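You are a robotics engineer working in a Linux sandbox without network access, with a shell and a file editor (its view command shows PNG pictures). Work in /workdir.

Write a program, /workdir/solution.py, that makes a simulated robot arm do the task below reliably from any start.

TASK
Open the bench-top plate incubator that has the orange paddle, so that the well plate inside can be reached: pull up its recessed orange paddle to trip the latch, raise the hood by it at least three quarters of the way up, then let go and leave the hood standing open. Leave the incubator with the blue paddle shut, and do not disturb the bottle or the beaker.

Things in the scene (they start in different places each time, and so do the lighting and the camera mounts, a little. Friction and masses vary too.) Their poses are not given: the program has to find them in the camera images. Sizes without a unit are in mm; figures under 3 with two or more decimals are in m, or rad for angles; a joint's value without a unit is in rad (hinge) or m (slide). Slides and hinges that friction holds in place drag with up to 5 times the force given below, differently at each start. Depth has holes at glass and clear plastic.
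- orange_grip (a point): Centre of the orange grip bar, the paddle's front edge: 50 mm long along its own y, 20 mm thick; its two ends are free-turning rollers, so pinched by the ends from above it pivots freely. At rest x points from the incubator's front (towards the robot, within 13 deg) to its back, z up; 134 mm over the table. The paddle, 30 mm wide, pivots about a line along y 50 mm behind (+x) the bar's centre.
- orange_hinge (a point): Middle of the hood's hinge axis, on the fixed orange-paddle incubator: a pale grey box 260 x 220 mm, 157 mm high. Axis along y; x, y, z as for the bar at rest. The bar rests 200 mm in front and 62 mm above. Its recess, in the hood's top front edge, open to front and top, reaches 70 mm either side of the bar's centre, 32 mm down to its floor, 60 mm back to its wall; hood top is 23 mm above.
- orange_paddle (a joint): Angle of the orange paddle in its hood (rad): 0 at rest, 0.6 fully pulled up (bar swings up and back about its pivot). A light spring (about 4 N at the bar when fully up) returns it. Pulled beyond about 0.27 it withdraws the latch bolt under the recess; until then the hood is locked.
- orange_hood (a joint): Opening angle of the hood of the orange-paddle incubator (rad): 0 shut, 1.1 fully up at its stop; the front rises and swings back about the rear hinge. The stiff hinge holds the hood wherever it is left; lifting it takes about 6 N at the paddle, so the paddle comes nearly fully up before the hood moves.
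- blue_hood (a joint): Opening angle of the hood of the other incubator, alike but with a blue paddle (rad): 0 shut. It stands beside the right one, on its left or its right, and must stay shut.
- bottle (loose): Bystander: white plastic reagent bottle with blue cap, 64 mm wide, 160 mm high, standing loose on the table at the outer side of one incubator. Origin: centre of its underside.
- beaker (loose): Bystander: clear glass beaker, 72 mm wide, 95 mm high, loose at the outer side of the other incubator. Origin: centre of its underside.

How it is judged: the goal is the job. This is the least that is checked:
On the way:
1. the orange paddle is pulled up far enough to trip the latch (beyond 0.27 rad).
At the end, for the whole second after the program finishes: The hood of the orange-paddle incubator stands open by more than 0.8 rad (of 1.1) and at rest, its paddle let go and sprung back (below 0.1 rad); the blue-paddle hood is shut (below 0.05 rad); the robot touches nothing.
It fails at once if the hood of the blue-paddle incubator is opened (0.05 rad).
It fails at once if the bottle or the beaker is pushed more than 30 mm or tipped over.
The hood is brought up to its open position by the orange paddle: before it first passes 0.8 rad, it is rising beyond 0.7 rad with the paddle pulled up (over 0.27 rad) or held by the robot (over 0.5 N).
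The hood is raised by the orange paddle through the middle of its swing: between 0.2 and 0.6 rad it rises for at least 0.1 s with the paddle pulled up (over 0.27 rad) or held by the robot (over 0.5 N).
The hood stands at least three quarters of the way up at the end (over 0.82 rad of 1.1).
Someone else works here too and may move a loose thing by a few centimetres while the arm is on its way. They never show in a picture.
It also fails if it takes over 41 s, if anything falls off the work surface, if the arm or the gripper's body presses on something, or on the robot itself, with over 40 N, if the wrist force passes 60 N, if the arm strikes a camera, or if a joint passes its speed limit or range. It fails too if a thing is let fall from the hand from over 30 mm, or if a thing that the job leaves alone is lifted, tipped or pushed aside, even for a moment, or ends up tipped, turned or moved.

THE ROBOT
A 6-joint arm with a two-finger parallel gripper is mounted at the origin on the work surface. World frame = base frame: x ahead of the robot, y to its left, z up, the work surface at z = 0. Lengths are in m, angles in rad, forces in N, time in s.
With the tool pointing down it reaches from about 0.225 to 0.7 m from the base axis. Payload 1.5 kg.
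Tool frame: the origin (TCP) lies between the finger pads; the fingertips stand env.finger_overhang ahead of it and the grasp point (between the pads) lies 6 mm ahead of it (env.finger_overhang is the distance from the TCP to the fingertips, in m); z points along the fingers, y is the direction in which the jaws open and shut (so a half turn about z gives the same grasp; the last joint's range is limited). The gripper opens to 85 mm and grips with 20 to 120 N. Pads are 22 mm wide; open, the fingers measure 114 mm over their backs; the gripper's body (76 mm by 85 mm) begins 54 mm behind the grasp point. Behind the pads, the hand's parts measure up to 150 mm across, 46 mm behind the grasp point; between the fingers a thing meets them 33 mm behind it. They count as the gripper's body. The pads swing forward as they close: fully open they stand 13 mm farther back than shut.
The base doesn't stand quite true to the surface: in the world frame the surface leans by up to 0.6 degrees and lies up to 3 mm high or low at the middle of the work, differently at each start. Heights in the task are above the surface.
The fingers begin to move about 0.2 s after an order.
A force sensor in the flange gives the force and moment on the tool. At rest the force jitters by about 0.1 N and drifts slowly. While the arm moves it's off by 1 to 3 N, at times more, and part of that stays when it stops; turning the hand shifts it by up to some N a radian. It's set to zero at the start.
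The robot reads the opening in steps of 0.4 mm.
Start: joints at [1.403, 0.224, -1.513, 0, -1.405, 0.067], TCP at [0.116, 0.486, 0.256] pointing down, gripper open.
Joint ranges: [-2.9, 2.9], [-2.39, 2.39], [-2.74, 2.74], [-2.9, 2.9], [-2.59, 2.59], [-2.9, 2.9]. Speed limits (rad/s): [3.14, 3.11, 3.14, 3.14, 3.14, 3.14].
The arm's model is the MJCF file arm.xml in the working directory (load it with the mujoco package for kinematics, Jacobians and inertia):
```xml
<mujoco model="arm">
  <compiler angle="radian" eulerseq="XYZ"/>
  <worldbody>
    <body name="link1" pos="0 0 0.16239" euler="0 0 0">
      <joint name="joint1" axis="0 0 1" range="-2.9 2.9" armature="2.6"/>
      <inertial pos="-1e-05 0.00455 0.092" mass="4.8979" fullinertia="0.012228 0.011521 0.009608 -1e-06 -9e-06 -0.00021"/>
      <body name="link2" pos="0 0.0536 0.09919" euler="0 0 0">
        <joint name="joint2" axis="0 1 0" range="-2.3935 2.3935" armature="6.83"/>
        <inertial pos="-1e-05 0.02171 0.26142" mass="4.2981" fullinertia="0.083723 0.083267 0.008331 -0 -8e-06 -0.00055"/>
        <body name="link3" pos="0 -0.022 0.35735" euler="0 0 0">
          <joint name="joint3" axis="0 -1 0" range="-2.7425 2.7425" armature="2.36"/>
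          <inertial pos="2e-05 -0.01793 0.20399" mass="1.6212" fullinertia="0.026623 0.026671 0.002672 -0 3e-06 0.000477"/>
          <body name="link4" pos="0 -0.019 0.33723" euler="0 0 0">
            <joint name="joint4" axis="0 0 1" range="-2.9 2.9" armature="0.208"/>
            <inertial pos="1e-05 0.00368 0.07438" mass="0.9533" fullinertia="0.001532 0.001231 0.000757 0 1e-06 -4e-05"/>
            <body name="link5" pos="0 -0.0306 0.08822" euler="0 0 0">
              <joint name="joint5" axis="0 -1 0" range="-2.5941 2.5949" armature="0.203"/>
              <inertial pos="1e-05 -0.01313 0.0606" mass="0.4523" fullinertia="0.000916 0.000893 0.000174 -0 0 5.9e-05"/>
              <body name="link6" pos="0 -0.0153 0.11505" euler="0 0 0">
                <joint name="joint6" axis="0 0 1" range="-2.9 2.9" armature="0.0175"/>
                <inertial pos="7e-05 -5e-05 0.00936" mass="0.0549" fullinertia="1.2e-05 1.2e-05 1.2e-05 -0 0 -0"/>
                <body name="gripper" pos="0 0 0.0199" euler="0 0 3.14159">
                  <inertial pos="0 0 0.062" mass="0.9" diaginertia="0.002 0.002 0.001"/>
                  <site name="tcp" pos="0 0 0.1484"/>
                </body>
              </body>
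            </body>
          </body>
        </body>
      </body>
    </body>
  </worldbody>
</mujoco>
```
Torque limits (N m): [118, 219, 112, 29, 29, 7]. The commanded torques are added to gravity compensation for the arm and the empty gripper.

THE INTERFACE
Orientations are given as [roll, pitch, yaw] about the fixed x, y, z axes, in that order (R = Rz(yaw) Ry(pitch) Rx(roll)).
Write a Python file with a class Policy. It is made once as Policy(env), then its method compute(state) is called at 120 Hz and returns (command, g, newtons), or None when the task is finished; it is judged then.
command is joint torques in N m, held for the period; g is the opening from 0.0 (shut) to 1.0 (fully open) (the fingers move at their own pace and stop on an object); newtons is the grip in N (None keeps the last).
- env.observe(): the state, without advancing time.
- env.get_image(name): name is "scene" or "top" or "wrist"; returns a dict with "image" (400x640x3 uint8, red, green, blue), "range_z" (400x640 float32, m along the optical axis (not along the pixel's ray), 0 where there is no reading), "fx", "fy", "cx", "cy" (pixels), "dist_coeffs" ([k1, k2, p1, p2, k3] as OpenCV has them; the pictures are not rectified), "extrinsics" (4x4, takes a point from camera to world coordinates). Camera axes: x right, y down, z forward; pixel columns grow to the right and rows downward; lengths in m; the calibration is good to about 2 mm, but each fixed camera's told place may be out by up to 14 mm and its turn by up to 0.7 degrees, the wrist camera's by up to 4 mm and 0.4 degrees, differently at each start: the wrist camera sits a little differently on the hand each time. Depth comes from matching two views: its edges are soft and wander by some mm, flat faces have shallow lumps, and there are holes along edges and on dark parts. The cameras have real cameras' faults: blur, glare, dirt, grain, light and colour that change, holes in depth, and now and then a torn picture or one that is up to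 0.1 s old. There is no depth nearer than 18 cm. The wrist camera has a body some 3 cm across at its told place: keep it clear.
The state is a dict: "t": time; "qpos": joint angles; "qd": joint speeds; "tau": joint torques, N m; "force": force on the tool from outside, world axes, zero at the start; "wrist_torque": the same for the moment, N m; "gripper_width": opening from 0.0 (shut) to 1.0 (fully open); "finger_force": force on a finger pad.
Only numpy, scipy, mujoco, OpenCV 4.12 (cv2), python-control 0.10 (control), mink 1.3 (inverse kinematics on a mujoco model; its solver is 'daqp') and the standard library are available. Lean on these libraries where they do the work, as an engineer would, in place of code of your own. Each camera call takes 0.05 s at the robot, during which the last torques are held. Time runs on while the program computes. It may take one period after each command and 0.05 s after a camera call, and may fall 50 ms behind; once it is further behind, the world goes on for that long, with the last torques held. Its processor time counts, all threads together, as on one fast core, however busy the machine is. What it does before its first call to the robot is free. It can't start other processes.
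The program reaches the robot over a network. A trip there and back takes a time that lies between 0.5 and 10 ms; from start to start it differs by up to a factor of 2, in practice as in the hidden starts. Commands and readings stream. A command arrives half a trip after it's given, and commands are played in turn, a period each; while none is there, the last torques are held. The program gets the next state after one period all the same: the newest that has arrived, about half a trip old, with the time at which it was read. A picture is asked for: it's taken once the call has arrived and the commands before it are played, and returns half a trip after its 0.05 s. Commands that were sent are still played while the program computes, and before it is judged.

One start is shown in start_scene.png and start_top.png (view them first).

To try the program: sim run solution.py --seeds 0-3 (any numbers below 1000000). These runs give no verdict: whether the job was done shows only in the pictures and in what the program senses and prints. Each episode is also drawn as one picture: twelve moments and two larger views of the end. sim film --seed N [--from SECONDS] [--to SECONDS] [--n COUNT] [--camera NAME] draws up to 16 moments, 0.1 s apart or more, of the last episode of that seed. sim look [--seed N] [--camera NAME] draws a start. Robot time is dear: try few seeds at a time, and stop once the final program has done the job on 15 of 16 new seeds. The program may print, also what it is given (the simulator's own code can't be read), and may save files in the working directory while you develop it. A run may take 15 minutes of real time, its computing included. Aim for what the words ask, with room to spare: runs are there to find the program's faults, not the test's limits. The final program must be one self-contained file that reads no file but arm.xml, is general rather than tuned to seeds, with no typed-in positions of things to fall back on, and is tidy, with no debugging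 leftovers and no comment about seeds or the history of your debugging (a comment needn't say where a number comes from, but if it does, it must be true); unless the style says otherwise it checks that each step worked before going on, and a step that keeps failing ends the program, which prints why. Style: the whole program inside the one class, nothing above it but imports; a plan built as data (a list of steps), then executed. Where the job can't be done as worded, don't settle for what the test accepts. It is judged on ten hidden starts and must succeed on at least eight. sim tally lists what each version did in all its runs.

View /workdir/start_scene.png

View /workdir/start_top.png

```bash
cd /workdir; ls -la; cat arm.xml | head -50; sim --help; sim run --help; sim look --help; sim film --help; nproc; python -V
```

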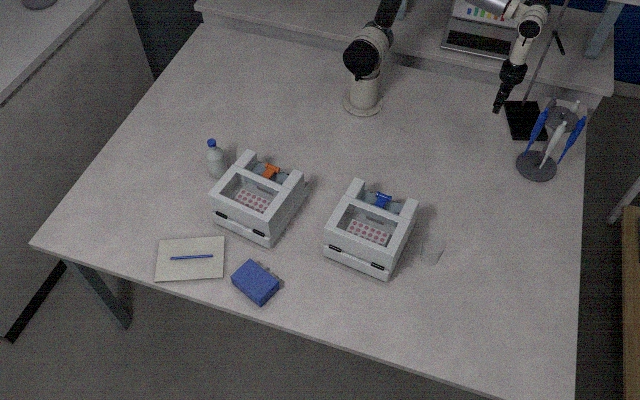

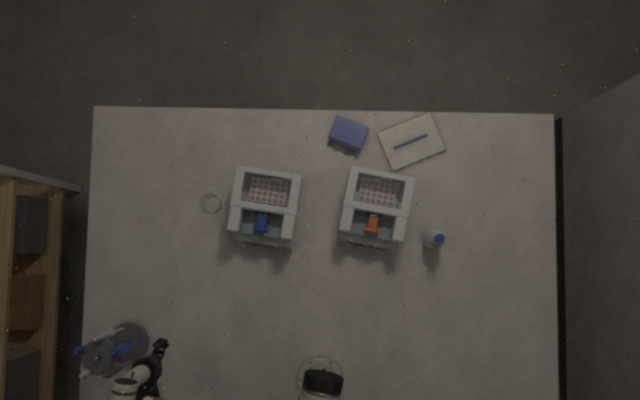

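```text
total 808
drwxr-xr-x  3 agent agent   4096 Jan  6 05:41 .
drwxr-xr-x 23 root  root    4096 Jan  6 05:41 ..
-rw-r--r--  1 agent agent   2072 Jan  1  1970 arm.xml
drwxr-xr-x  2 agent agent   4096 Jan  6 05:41 pics
-rw-r--r--  1 agent agent 527622 Jan  1  1970 start_scene.png
-rw-r--r--  1 agent agent 282086 Jan  1  1970 start_top.png
<mujoco model="arm">
  <compiler angle="radian" eulerseq="XYZ"/>
  <worldbody>
    <body name="link1" pos="0 0 0.16239" euler="0 0 0">
      <joint name="joint1" axis="0 0 1" range="-2.9 2.9" armature="2.6"/>
      <inertial pos="-1e-05 0.00455 0.092" mass="4.8979" fullinertia="0.012228 0.011521 0.009608 -1e-06 -9e-06 -0.00021"/>
      <body name="link2" pos="0 0.0536 0.09919" euler="0 0 0">
        <joint name="joint2" axis="0 1 0" range="-2.3935 2.3935" armature="6.83"/>
        <inertial pos="-1e-05 0.02171 0.26142" mass="4.2981" fullinertia="0.083723 0.083267 0.008331 -0 -8e-06 -0.00055"/>
        <body name="link3" pos="0 -0.022 0.35735" euler="0 0 0">
          <joint name="joint3" axis="0 -1 0" range="-2.7425 2.7425" armature="2.36"/>
          <inertial pos="2e-05 -0.01793 0.20399" mass="1.6212" fullinertia="0.026623 0.026671 0.002672 -0 3e-06 0.000477"/>
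          <body name="link4" pos="0 -0.019 0.33723" euler="0 0 0">
            <joint name="joint4" axis="0 0 1" range="-2.9 2.9" armature="0.208"/>
            <inertial pos="1e-05 0.00368 0.07438" mass="0.9533" fullinertia="0.001532 0.001231 0.000757 0 1e-06 -4e-05"/>
            <body name="link5" pos="0 -0.0306 0.08822" euler="0 0 0">
              <joint name="joint5" axis="0 -1 0" range="-2.5941 2.5949" armature="0.203"/>
              <inertial pos="1e-05 -0.01313 0.0606" mass="0.4523" fullinertia="0.000916 0.000893 0.000174 -0 0 5.9e-05"/>
              <body name="link6" pos="0 -0.0153 0.11505" euler="0 0 0">
                <joint name="joint6" axis="0 0 1" range="-2.9 2.9" armature="0.0175"/>
                <inertial pos="7e-05 -5e-05 0.00936" mass="0.0549" fullinertia="1.2e-05 1.2e-05 1.2e-05 -0 0 -0"/>
                <body name="gripper" pos="0 0 0.0199" euler="0 0 3.14159">
                  <inertial pos="0 0 0.062" mass="0.9" diaginertia="0.002 0.002 0.001"/>
                  <site name="tcp" pos="0 0 0.1484"/>
                </body>
              </body>
            </body>
          </body>
        </body>
      </body>
    </body>
  </worldbody>
</mujoco>usage: sim [-h] {run,look,film,tally} ...

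positional arguments:
  {run,look,film,tally}

options:
  -h, --help            show this help message and exit
usage: sim run [-h] [--seeds SEEDS] [--film] program

positional arguments:
  program

options:
  -h, --help     show this help message and exit
  --seeds SEEDS
  --film
usage: sim look [-h] [--seed SEED] [--camera CAMERA]

options:
  -h, --help       show this help message and exit
  --seed SEED
  --camera CAMERA
usage: sim film [-h] [--seed SEED] [--from START] [--to STOP] [--n N]
                [--camera CAMERA]

options:
  -h, --help       show this help message and exit
  --seed SEED
  --from START
  --to STOP
  --n N
  --camera CAMERA
4
Python 3.13.15
```

```bash
cd /workdir; mkdir -p dev; cat > dev/cap.py <<'E'
import numpy as np, pickle, time
class Policy:
    def __init__(s, env):
        s.env=env
        print(env.finger_overhang, [a for a in dir(env) if not a.startswith('_')])
        print(env.observe())
        d={n:env.get_image(n) for n in ('scene','top','wrist')}
        d['state']=env.observe()
        for n in ('scene','top','wrist'):
            print(n,{k:v for k,v in d[n].items() if k not in('image','range_z')})
        pickle.dump(d,open('dev/cap_%d.pkl'%(time.time()*1000),'wb'))
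    def compute(s,st):
        return None
E
sim run dev/cap.py --seeds 0-3; ls dev pics
```

```text
seed 0: ran (1.46 s)
  peaks (forces smoothed over 0.04 s; joint_speed as a share of its limit): {'wrist_N': 0.02, 'joint_speed': 0.0}
  printed:
    0.025 ['Unreachable', 'finger_overhang', 'get_image', 'observe']
    {'t': 0.0, 'qpos': array([ 1.40259749e+00,  2.24364706e-01, -1.51387186e+00,  1.14729414e-04,
           -1.40459773e+00,  6.65938557e-02]), 'qd': array([ 1.12952926e-03, -6.53021652e-04, -2.28067176e-03, -9.45036749e-04,
           -1.87915447e-03, -7.52249149e-05]), 'tau': array([  0.03714537, -18.2390588 ,  12.67584749,  -0.63840469,
            -0.02333067,   0.02101368]), 'force': array([0., 0., 0.]), 'wrist_torque': array([-3.82165128e-05, -5.37718544e-04,  3.25271539e-04]), 'finger_force': 0.0, 'gripper_width': 0.9986065573770491}
    scene {'fx': 513.8888888888889, 'fy': 513.8888888888889, 'cx': 319.5, 'cy': 199.5, 'dist_coeffs': array([0., 0., 0., 0., 0.]), 'extrinsics': array([[-0.33344467,  0.76990886, -0.54410936,  1.46486018],
           [ 0.9425984 ,  0.28325727, -0.17684337,  0.30284818],
           [ 0.01796966, -0.57184409, -0.82016549,  1.45401183],
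           [ 0.        ,  0.        ,  0.        ,  1.        ]])}
    top {'fx': 507.1111111111111, 'fy': 507.1111111111111, 'cx': 324.72222222222223, 'cy': 212.83333333333334, 'dist_coeffs': array([-0.0007,  0.    ,  0.    ,  0.    ,  0.    ]), 'extrinsics': array([[-0.01304304, -0.99714991,  0.07430976,  0.46789624],
           [-0.99990067,  0.01340371,  0.00435695, -0.0170652 ],
           [-0.00534056, -0.07424555, -0.99722569,  1.82063004],
           [ 0.        ,  0.        ,  0.        ,  1.        ]])}
    wrist {'fx': 360.3333333333333, 'fy': 360.1666666666667, 'cx': 320.3333333333333, 'cy': 199.83333333333334, 'dist_coeffs': array([-0.028 ,  0.0185,  0.    ,  0.    ,  0.    ]), 'extrinsics': array([[ 9.72423755e-01, -2.21473993e-01, -7.30842699e-02,
             1.17071871e-01],
           [-2.33220935e-01, -9.23697123e-01, -3.03959899e-01,
             5.67679339e-01],
           [-1.88517303e-04,  3.12622608e-01, -9.49877397e-01,
             3.72747661e-01],
           [ 0.00000000e+00,  0.00000000e+00,  0.00000000e+00,
             1.00000000e+00]])}
seed 1: ran (1.46 s)
  peaks (forces smoothed over 0.04 s; joint_speed as a share of its limit): {'wrist_N': 0.01, 'joint_speed': 0.0}
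  printed:
    0.025 ['Unreachable', 'finger_overhang', 'get_image', 'observe']
    {'t': 0.0, 'qpos': array([ 1.40260859e+00,  2.24363320e-01, -1.51387778e+00,  1.14801184e-04,
           -1.40459951e+00,  6.66015174e-02]), 'qd': array([-0.00042366,  0.00044206, -0.0019492 , -0.00010516,  0.00244224,
            0.00188779]), 'tau': array([ -0.10369208, -18.16049116,  12.73249204,  -0.64501488,
             0.04949024,   0.04896784]), 'force': array([0., 0., 0.]), 'wrist_torque': array([0.00623246, 0.00415474, 0.00234846]), 'finger_force': 0.0, 'gripper_width': 0.9986065573770491}
    scene {'fx': 513.8888888888889, 'fy': 513.8888888888889, 'cx': 319.5, 'cy': 199.5, 'dist_coeffs': array([0., 0., 0., 0., 0.]), 'extrinsics': array([[-0.30908345,  0.77223533, -0.5550856 ,  1.48244561],
           [ 0.95097097,  0.25772562, -0.17097284,  0.2926258 ],
           [ 0.01102851, -0.58071517, -0.8140321 ,  1.3960823 ],
           [ 0.        ,  0.        ,  0.        ,  1.        ]])}
    top {'fx': 507.1111111111111, 'fy': 507.1111111111111, 'cx': 324.72222222222223, 'cy': 212.83333333333334, 'dist_coeffs': array([-0.0007,  0.    ,  0.    ,  0.    ,  0.    ]), 'extrinsics': array([[-0.01993965, -0.99712137,  0.07315321,  0.45536466],
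           [-0.9997661 ,  0.02049847,  0.00689616,  0.00766566],
           [-0.00837584, -0.07299859, -0.99729687,  1.83372937],
           [ 0.        ,  0.        ,  0.        ,  1.        ]])}
    wrist {'fx': 360.3333333333333, 'fy': 360.1666666666667, 'cx': 320.3333333333333, 'cy': 199.83333333333334, 'dist_coeffs': array([-0.028 ,  0.0185,  0.    ,  0.    ,  0.    ]), 'extrinsics': array([[ 9.72425472e-01, -2.21466427e-01, -7.30843569e-02,
             1.17065004e-01],
           [-2.33213776e-01, -9.23698721e-01, -3.03960535e-01,
             5.67679601e-01],
           [-1.90873275e-04,  3.12623246e-01, -9.49877187e-01,
             3.72749461e-01],
           [ 0.00000000e+00,  0.00000000e+00,  0.00000000e+00,
             1.00000000e+00]])}
seed 2: ran (1.47 s)
  peaks (forces smoothed over 0.04 s; joint_speed as a share of its limit): {'wrist_N': 0.04, 'joint_speed': 0.0}
  printed:
    0.025 ['Unreachable', 'finger_overhang', 'get_image', 'observe']
    {'t': 0.0, 'qpos': array([ 1.40260262e+00,  2.24368424e-01, -1.51387360e+00,  1.13876926e-04,
           -1.40459971e+00,  6.66038042e-02]), 'qd': array([-0.00070366, -0.00096038,  0.00139635,  0.00080022,  0.00135909,
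           -0.00172631]), 'tau': array([  0.07347721, -18.38755796,  12.66668506,  -0.63600032,
            -0.0218952 ,  -0.03787245]), 'force': array([0., 0., 0.]), 'wrist_torque': array([-9.56753887e-05,  9.05440809e-04,  6.82786985e-04]), 'finger_force': 0.0, 'gripper_width': 0.9986065573770491}
    scene {'fx': 513.8888888888889, 'fy': 513.8888888888889, 'cx': 319.5, 'cy': 199.5, 'dist_coeffs': array([0., 0., 0., 0., 0.]), 'extrinsics': array([[-3.29019069e-01,  7.74751838e-01, -5.39912995e-01,
             1.47882893e+00],
           [ 9.44323149e-01,  2.69639051e-01, -1.88543291e-01,
             3.13621816e-01],
           [-4.92633772e-04, -5.71886678e-01, -8.20332484e-01,
             1.43080237e+00],
           [ 0.00000000e+00,  0.00000000e+00,  0.00000000e+00,
             1.00000000e+00]])}
    top {'fx': 507.1111111111111, 'fy': 507.1111111111111, 'cx': 324.72222222222223, 'cy': 212.83333333333334, 'dist_coeffs': array([-0.0007,  0.    ,  0.    ,  0.    ,  0.    ]), 'extrinsics': array([[ 0.01330447, -0.99629795,  0.08493161,  0.45537362],
           [-0.9998748 , -0.01398358, -0.00740612,  0.00697761],
           [ 0.00856635, -0.08482245, -0.99635926,  1.84622328],
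           [ 0.        ,  0.        ,  0.        ,  1.        ]])}
    wrist {'fx': 360.3333333333333, 'fy': 360.1666666666667, 'cx': 320.3333333333333, 'cy': 199.83333333333334, 'dist_coeffs': array([-0.028 ,  0.0185,  0.    ,  0.    ,  0.    ]), 'extrinsics': array([[ 9.72423355e-01, -2.21475863e-01, -7.30839292e-02,
             1.17070296e-01],
           [-2.33222605e-01, -9.23696705e-01, -3.03959888e-01,
             5.67678522e-01],
           [-1.87606041e-04,  3.12622519e-01, -9.49877427e-01,
             3.72749569e-01],
           [ 0.00000000e+00,  0.00000000e+00,  0.00000000e+00,
             1.00000000e+00]])}
seed 3: ran (1.46 s)
  peaks (forces smoothed over 0.04 s; joint_speed as a share of its limit): {'wrist_N': 0.02, 'joint_speed': 0.0}
  printed:
    0.025 ['Unreachable', 'finger_overhang', 'get_image', 'observe']
    {'t': 0.0, 'qpos': array([ 1.40259179e+00,  2.24366471e-01, -1.51387728e+00,  1.10221359e-04,
           -1.40459307e+00,  6.65998822e-02]), 'qd': array([-0.00107406,  0.00116849,  0.00021481,  0.00124767, -0.00045256,
           -0.00119904]), 'tau': array([ 1.80993327e-01, -1.84122988e+01,  1.26655973e+01, -5.60053948e-01,
            8.13990926e-03, -7.52742037e-03]), 'force': array([0., 0., 0.]), 'wrist_torque': array([-0.00490647,  0.00076849,  0.00374033]), 'finger_force': 0.0, 'gripper_width': 0.9986065573770491}
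    scene {'fx': 513.8888888888889, 'fy': 513.8888888888889, 'cx': 319.5, 'cy': 199.5, 'dist_coeffs': array([0., 0., 0., 0., 0.]), 'extrinsics': array([[-0.33010865,  0.78014587, -0.53141387,  1.4689443 ],
           [ 0.94390456,  0.2677386 , -0.19328794,  0.30577865],
           [-0.00851278, -0.56541   , -0.82476607,  1.43685038],
           [ 0.        ,  0.        ,  0.        ,  1.        ]])}
    top {'fx': 507.1111111111111, 'fy': 507.1111111111111, 'cx': 324.72222222222223, 'cy': 212.83333333333334, 'dist_coeffs': array([-0.0007,  0.    ,  0.    ,  0.    ,  0.    ]), 'extrinsics': array([[ 2.37192731e-02, -9.97387991e-01,  6.82245672e-02,
             4.52409783e-01],
           [-9.99715677e-01, -2.34972291e-02,  4.05535774e-03,
            -1.82075419e-03],
           [-2.44167682e-03, -6.83013595e-02, -9.97661748e-01,
             1.84259338e+00],
           [ 0.00000000e+00,  0.00000000e+00,  0.00000000e+00,
             1.00000000e+00]])}
    wrist {'fx': 360.3333333333333, 'fy': 360.1666666666667, 'cx': 320.3333333333333, 'cy': 199.83333333333334, 'dist_coeffs': array([-0.028 ,  0.0185,  0.    ,  0.    ,  0.    ]), 'extrinsics': array([[ 9.72421672e-01, -2.21483447e-01, -7.30833352e-02,
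             1.17077372e-01],
           [-2.33229623e-01, -9.23694788e-01, -3.03960329e-01,
             5.67677953e-01],
           [-1.84514335e-04,  3.12622810e-01, -9.49877331e-01,
             3.72748097e-01],
           [ 0.00000000e+00,  0.00000000e+00,  0.00000000e+00,
             1.00000000e+00]])}
4 run
dev:
cap.py
cap_1799214115899.pkl
cap_1799214115900.pkl
cap_1799214115927.pkl
cap_1799214115969.pkl

pics:
```

```bash
cd /workdir; cat > dev/v.py <<'E'
import pickle,glob,cv2,numpy as np
rows=[]
for f in sorted(glob.glob('dev/cap_*.pkl')):
    d=pickle.load(open(f,'rb'))
    t=d['top']; print(d['state']['t'])
    im=t['image'][130:290,170:490,::-1]
    z=t['range_z'];h,w=z.shape
    u,v=np.meshgrid(np.arange(w),np.arange(h))
    P=np.stack([(u-t['cx'])/t['fx']*z,(v-t['cy'])/t['fy']*z,z],-1)@t['extrinsics'][:3,:3].T+t['extrinsics'][:3,3]
    H=cv2.applyColorMap(np.clip((P[...,2]+.02)/.2*255,0,255).astype(np.uint8),cv2.COLORMAP_JET);H[z==0]=0
    rows.append(cv2.resize(np.hstack([im,H[130:290,170:490]]),None,fx=2.4,fy=2.4,interpolation=cv2.INTER_CUBIC))
cv2.imwrite('dev/v.png',np.vstack(rows))
cv2.imwrite('dev/w.png',d['wrist']['image'][...,::-1])
E
python dev/v.py; sim look --seed 0 --camera wrist
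```

View /workdir/dev/v.png

View /workdir/dev/w.png

```text
0.1583
0.1667
0.1583
0.1583
picture: /workdir/pics/look_1.png
```

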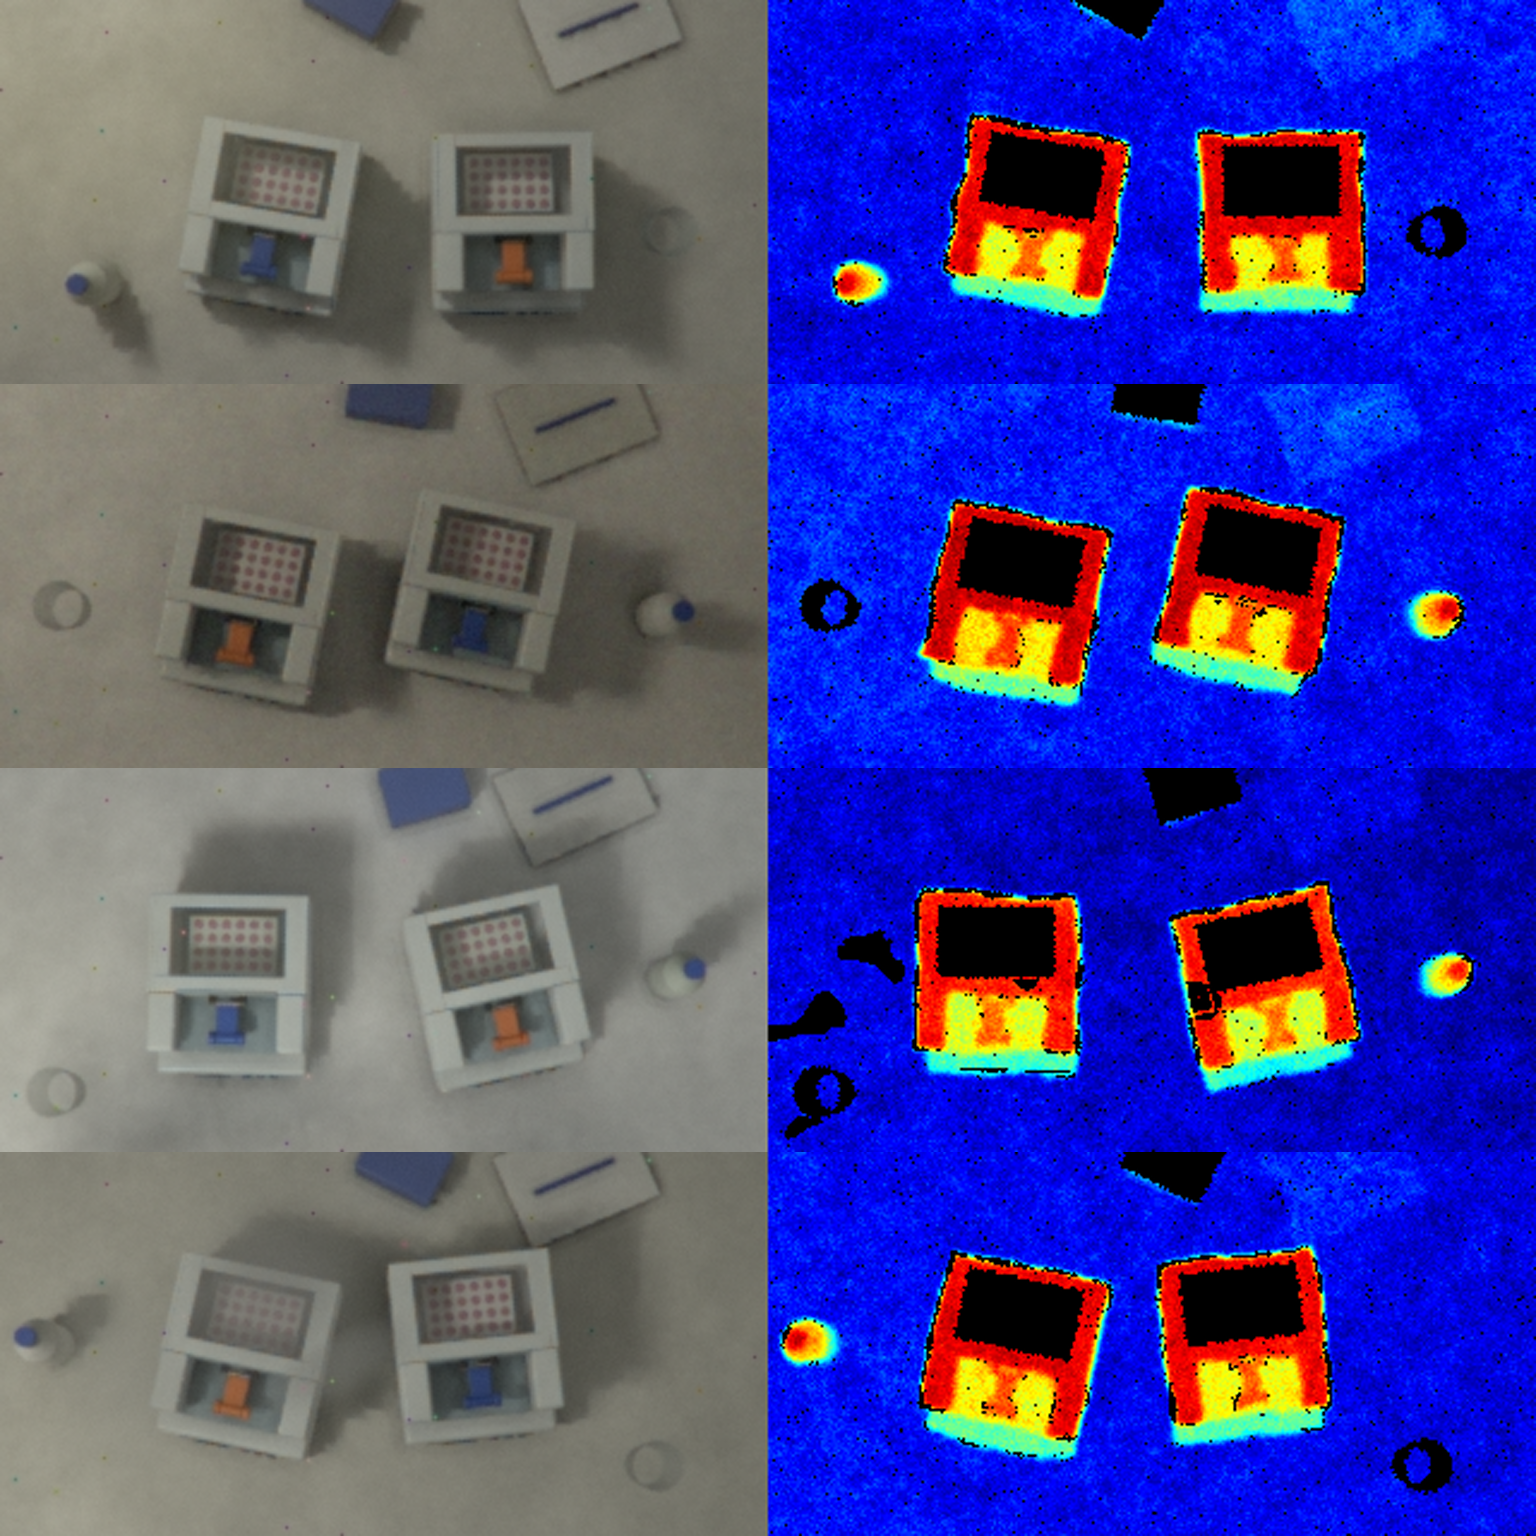

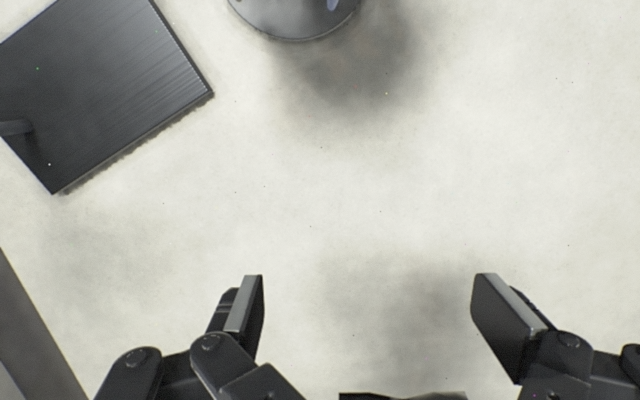

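```bash
cd /workdir; cat > dev/a.py <<'E'
import pickle,glob,cv2,numpy as np,mujoco,mink,time
from scipy.spatial.transform import Rotation as Ro
for f in sorted(glob.glob('dev/cap_*.pkl')):
  d=pickle.load(open(f,'rb'))
  for n in('top','scene'):
    t=d[n];z=t['range_z'];h,w=z.shape
    u,v=np.meshgrid(np.arange(w),np.arange(h))
    P=np.stack([(u-t['cx'])/t['fx']*z,(v-t['cy'])/t['fy']*z,z],-1)@t['extrinsics'][:3,:3].T+t['extrinsics'][:3,3]
    hsv=cv2.cvtColor(cv2.GaussianBlur(t['image'],(3,3),0),cv2.COLOR_RGB2HSV)
    m=((hsv[...,0]<22)&(hsv[...,1]>120)&(hsv[...,2]>40)&(z>0)&(P[...,2]>.08)&(P[...,2]<.2)).astype(np.uint8)
    k,l,s,c=cv2.connectedComponentsWithStats(m)
    for i in range(1,k):
        if s[i,4]>10: print(n,s[i,4],np.median(P[l==i],0).round(3),np.median(hsv[l==i],0))
m=mujoco.MjModel.from_xml_path('arm.xml');c=mink.Configuration(m,d['state']['qpos'])
T=c.get_transform_frame_to_world('tcp','site').as_matrix();print(T.round(3));print((np.linalg.inv(T)@d['wrist']['extrinsics']).round(4))
task=mink.FrameTask('tcp','site',1,.3)
for p in [(.35,.2,.14),(.45,.2,.14),(.45,.2,.35),(.6,.2,.29),(.65,.25,.29),(.68,.28,.29),(.7,.3,.29)]:
  for tilt in(0,.2):
    R=Ro.from_euler('y',-tilt).as_matrix()@np.diag([-1,1,-1.]) 
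    c.update(np.array([.3,.2,-1.5,0,-1.4,0]))
    task.set_target(mink.SE3.from_rotation_and_translation(mink.SO3.from_matrix(R),np.array(p)))
    t0=time.time()
    for i in range(100): c.integrate_inplace(mink.solve_ik(c,[task],1,'daqp',1e-3),1)
    print(p,tilt,c.q.round(2),np.linalg.norm(task.compute_error(c)).round(4),time.time()-t0)
E
python dev/a.py
```

```text
top 180 [ 0.482 -0.195  0.135] [ 11.  158.  114.5]
scene 115 [ 0.482 -0.185  0.124] [ 10. 169. 138.]
top 181 [0.51  0.18  0.142] [ 11. 161. 106.]
scene 130 [0.49  0.194 0.129] [ 13. 165. 122.]
top 138 [ 0.489 -0.17   0.13 ] [ 11. 147. 140.]
scene 97 [ 0.504 -0.191  0.119] [ 10. 167. 120.]
top 128 [0.529 0.18  0.139] [ 11. 144. 140.]
scene 120 [0.511 0.184 0.155] [ 11.  159.  163.5]
[[ 0.233  0.973 -0.     0.116]
 [ 0.973 -0.233 -0.001  0.486]
 [-0.001 -0.    -1.     0.256]
 [ 0.     0.     0.     1.   ]]
[[-6.000e-04 -9.503e-01 -3.114e-01  7.940e-02]
 [ 1.000e+00 -5.000e-04 -3.000e-04 -1.820e-02]
 [ 2.000e-04 -3.114e-01  9.503e-01 -1.171e-01]
 [ 0.000e+00  0.000e+00  0.000e+00  1.000e+00]]
(0.35, 0.2, 0.14) 0 [ 0.6   0.07 -1.98 -0.   -1.1  -2.54] 0.0 0.014325141906738281
(0.35, 0.2, 0.14) 0.2 [ 0.69 -0.06 -2.14 -0.16 -0.91 -2.36] 0.0 0.013878822326660156
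(0.45, 0.2, 0.14) 0 [ 0.49  0.3  -1.71 -0.   -1.13 -2.66] 0.0 0.014565467834472656
(0.45, 0.2, 0.14) 0.2 [ 0.54  0.18 -1.89 -0.13 -0.91 -2.53] 0.0 0.01591324806213379
(0.45, 0.2, 0.35) 0 [ 0.49  0.19 -1.34 -0.   -1.62 -2.66] 0.0 0.014160394668579102
(0.45, 0.2, 0.35) 0.2 [ 0.54  0.04 -1.52 -0.1  -1.41 -2.59] 0.0 0.014140129089355469
(0.6, 0.2, 0.29) 0 [ 0.37  0.62 -0.91 -0.   -1.62 -2.77] 0.0 0.013923883438110352
(0.6, 0.2, 0.29) 0.2 [ 0.41  0.44 -1.18 -0.08 -1.34 -2.72] 0.0 0.013423919677734375
(0.65, 0.25, 0.29) 0 [ 0.42  0.9  -0.46 -0.   -1.78 -2.73] 0.0 0.013546943664550781
(0.65, 0.25, 0.29) 0.2 [ 0.45  0.66 -0.87 -0.09 -1.44 -2.69] 0.0 0.013586044311523438
(0.68, 0.28, 0.29) 0 [ 0.44  1.17 -0.   -0.   -1.95 -2.71] 0.0267 0.01354837417602539
(0.68, 0.28, 0.29) 0.2 [ 0.47  0.82 -0.61 -0.09 -1.53 -2.68] 0.0 0.013435125350952148
(0.7, 0.3, 0.29) 0 [ 0.45  1.06 -0.21 -0.   -1.83 -2.69] 0.0551 0.013731956481933594
(0.7, 0.3, 0.29) 0.2 [ 0.48  0.99 -0.33 -0.09 -1.64 -2.67] 0.0 0.013633966445922852
```

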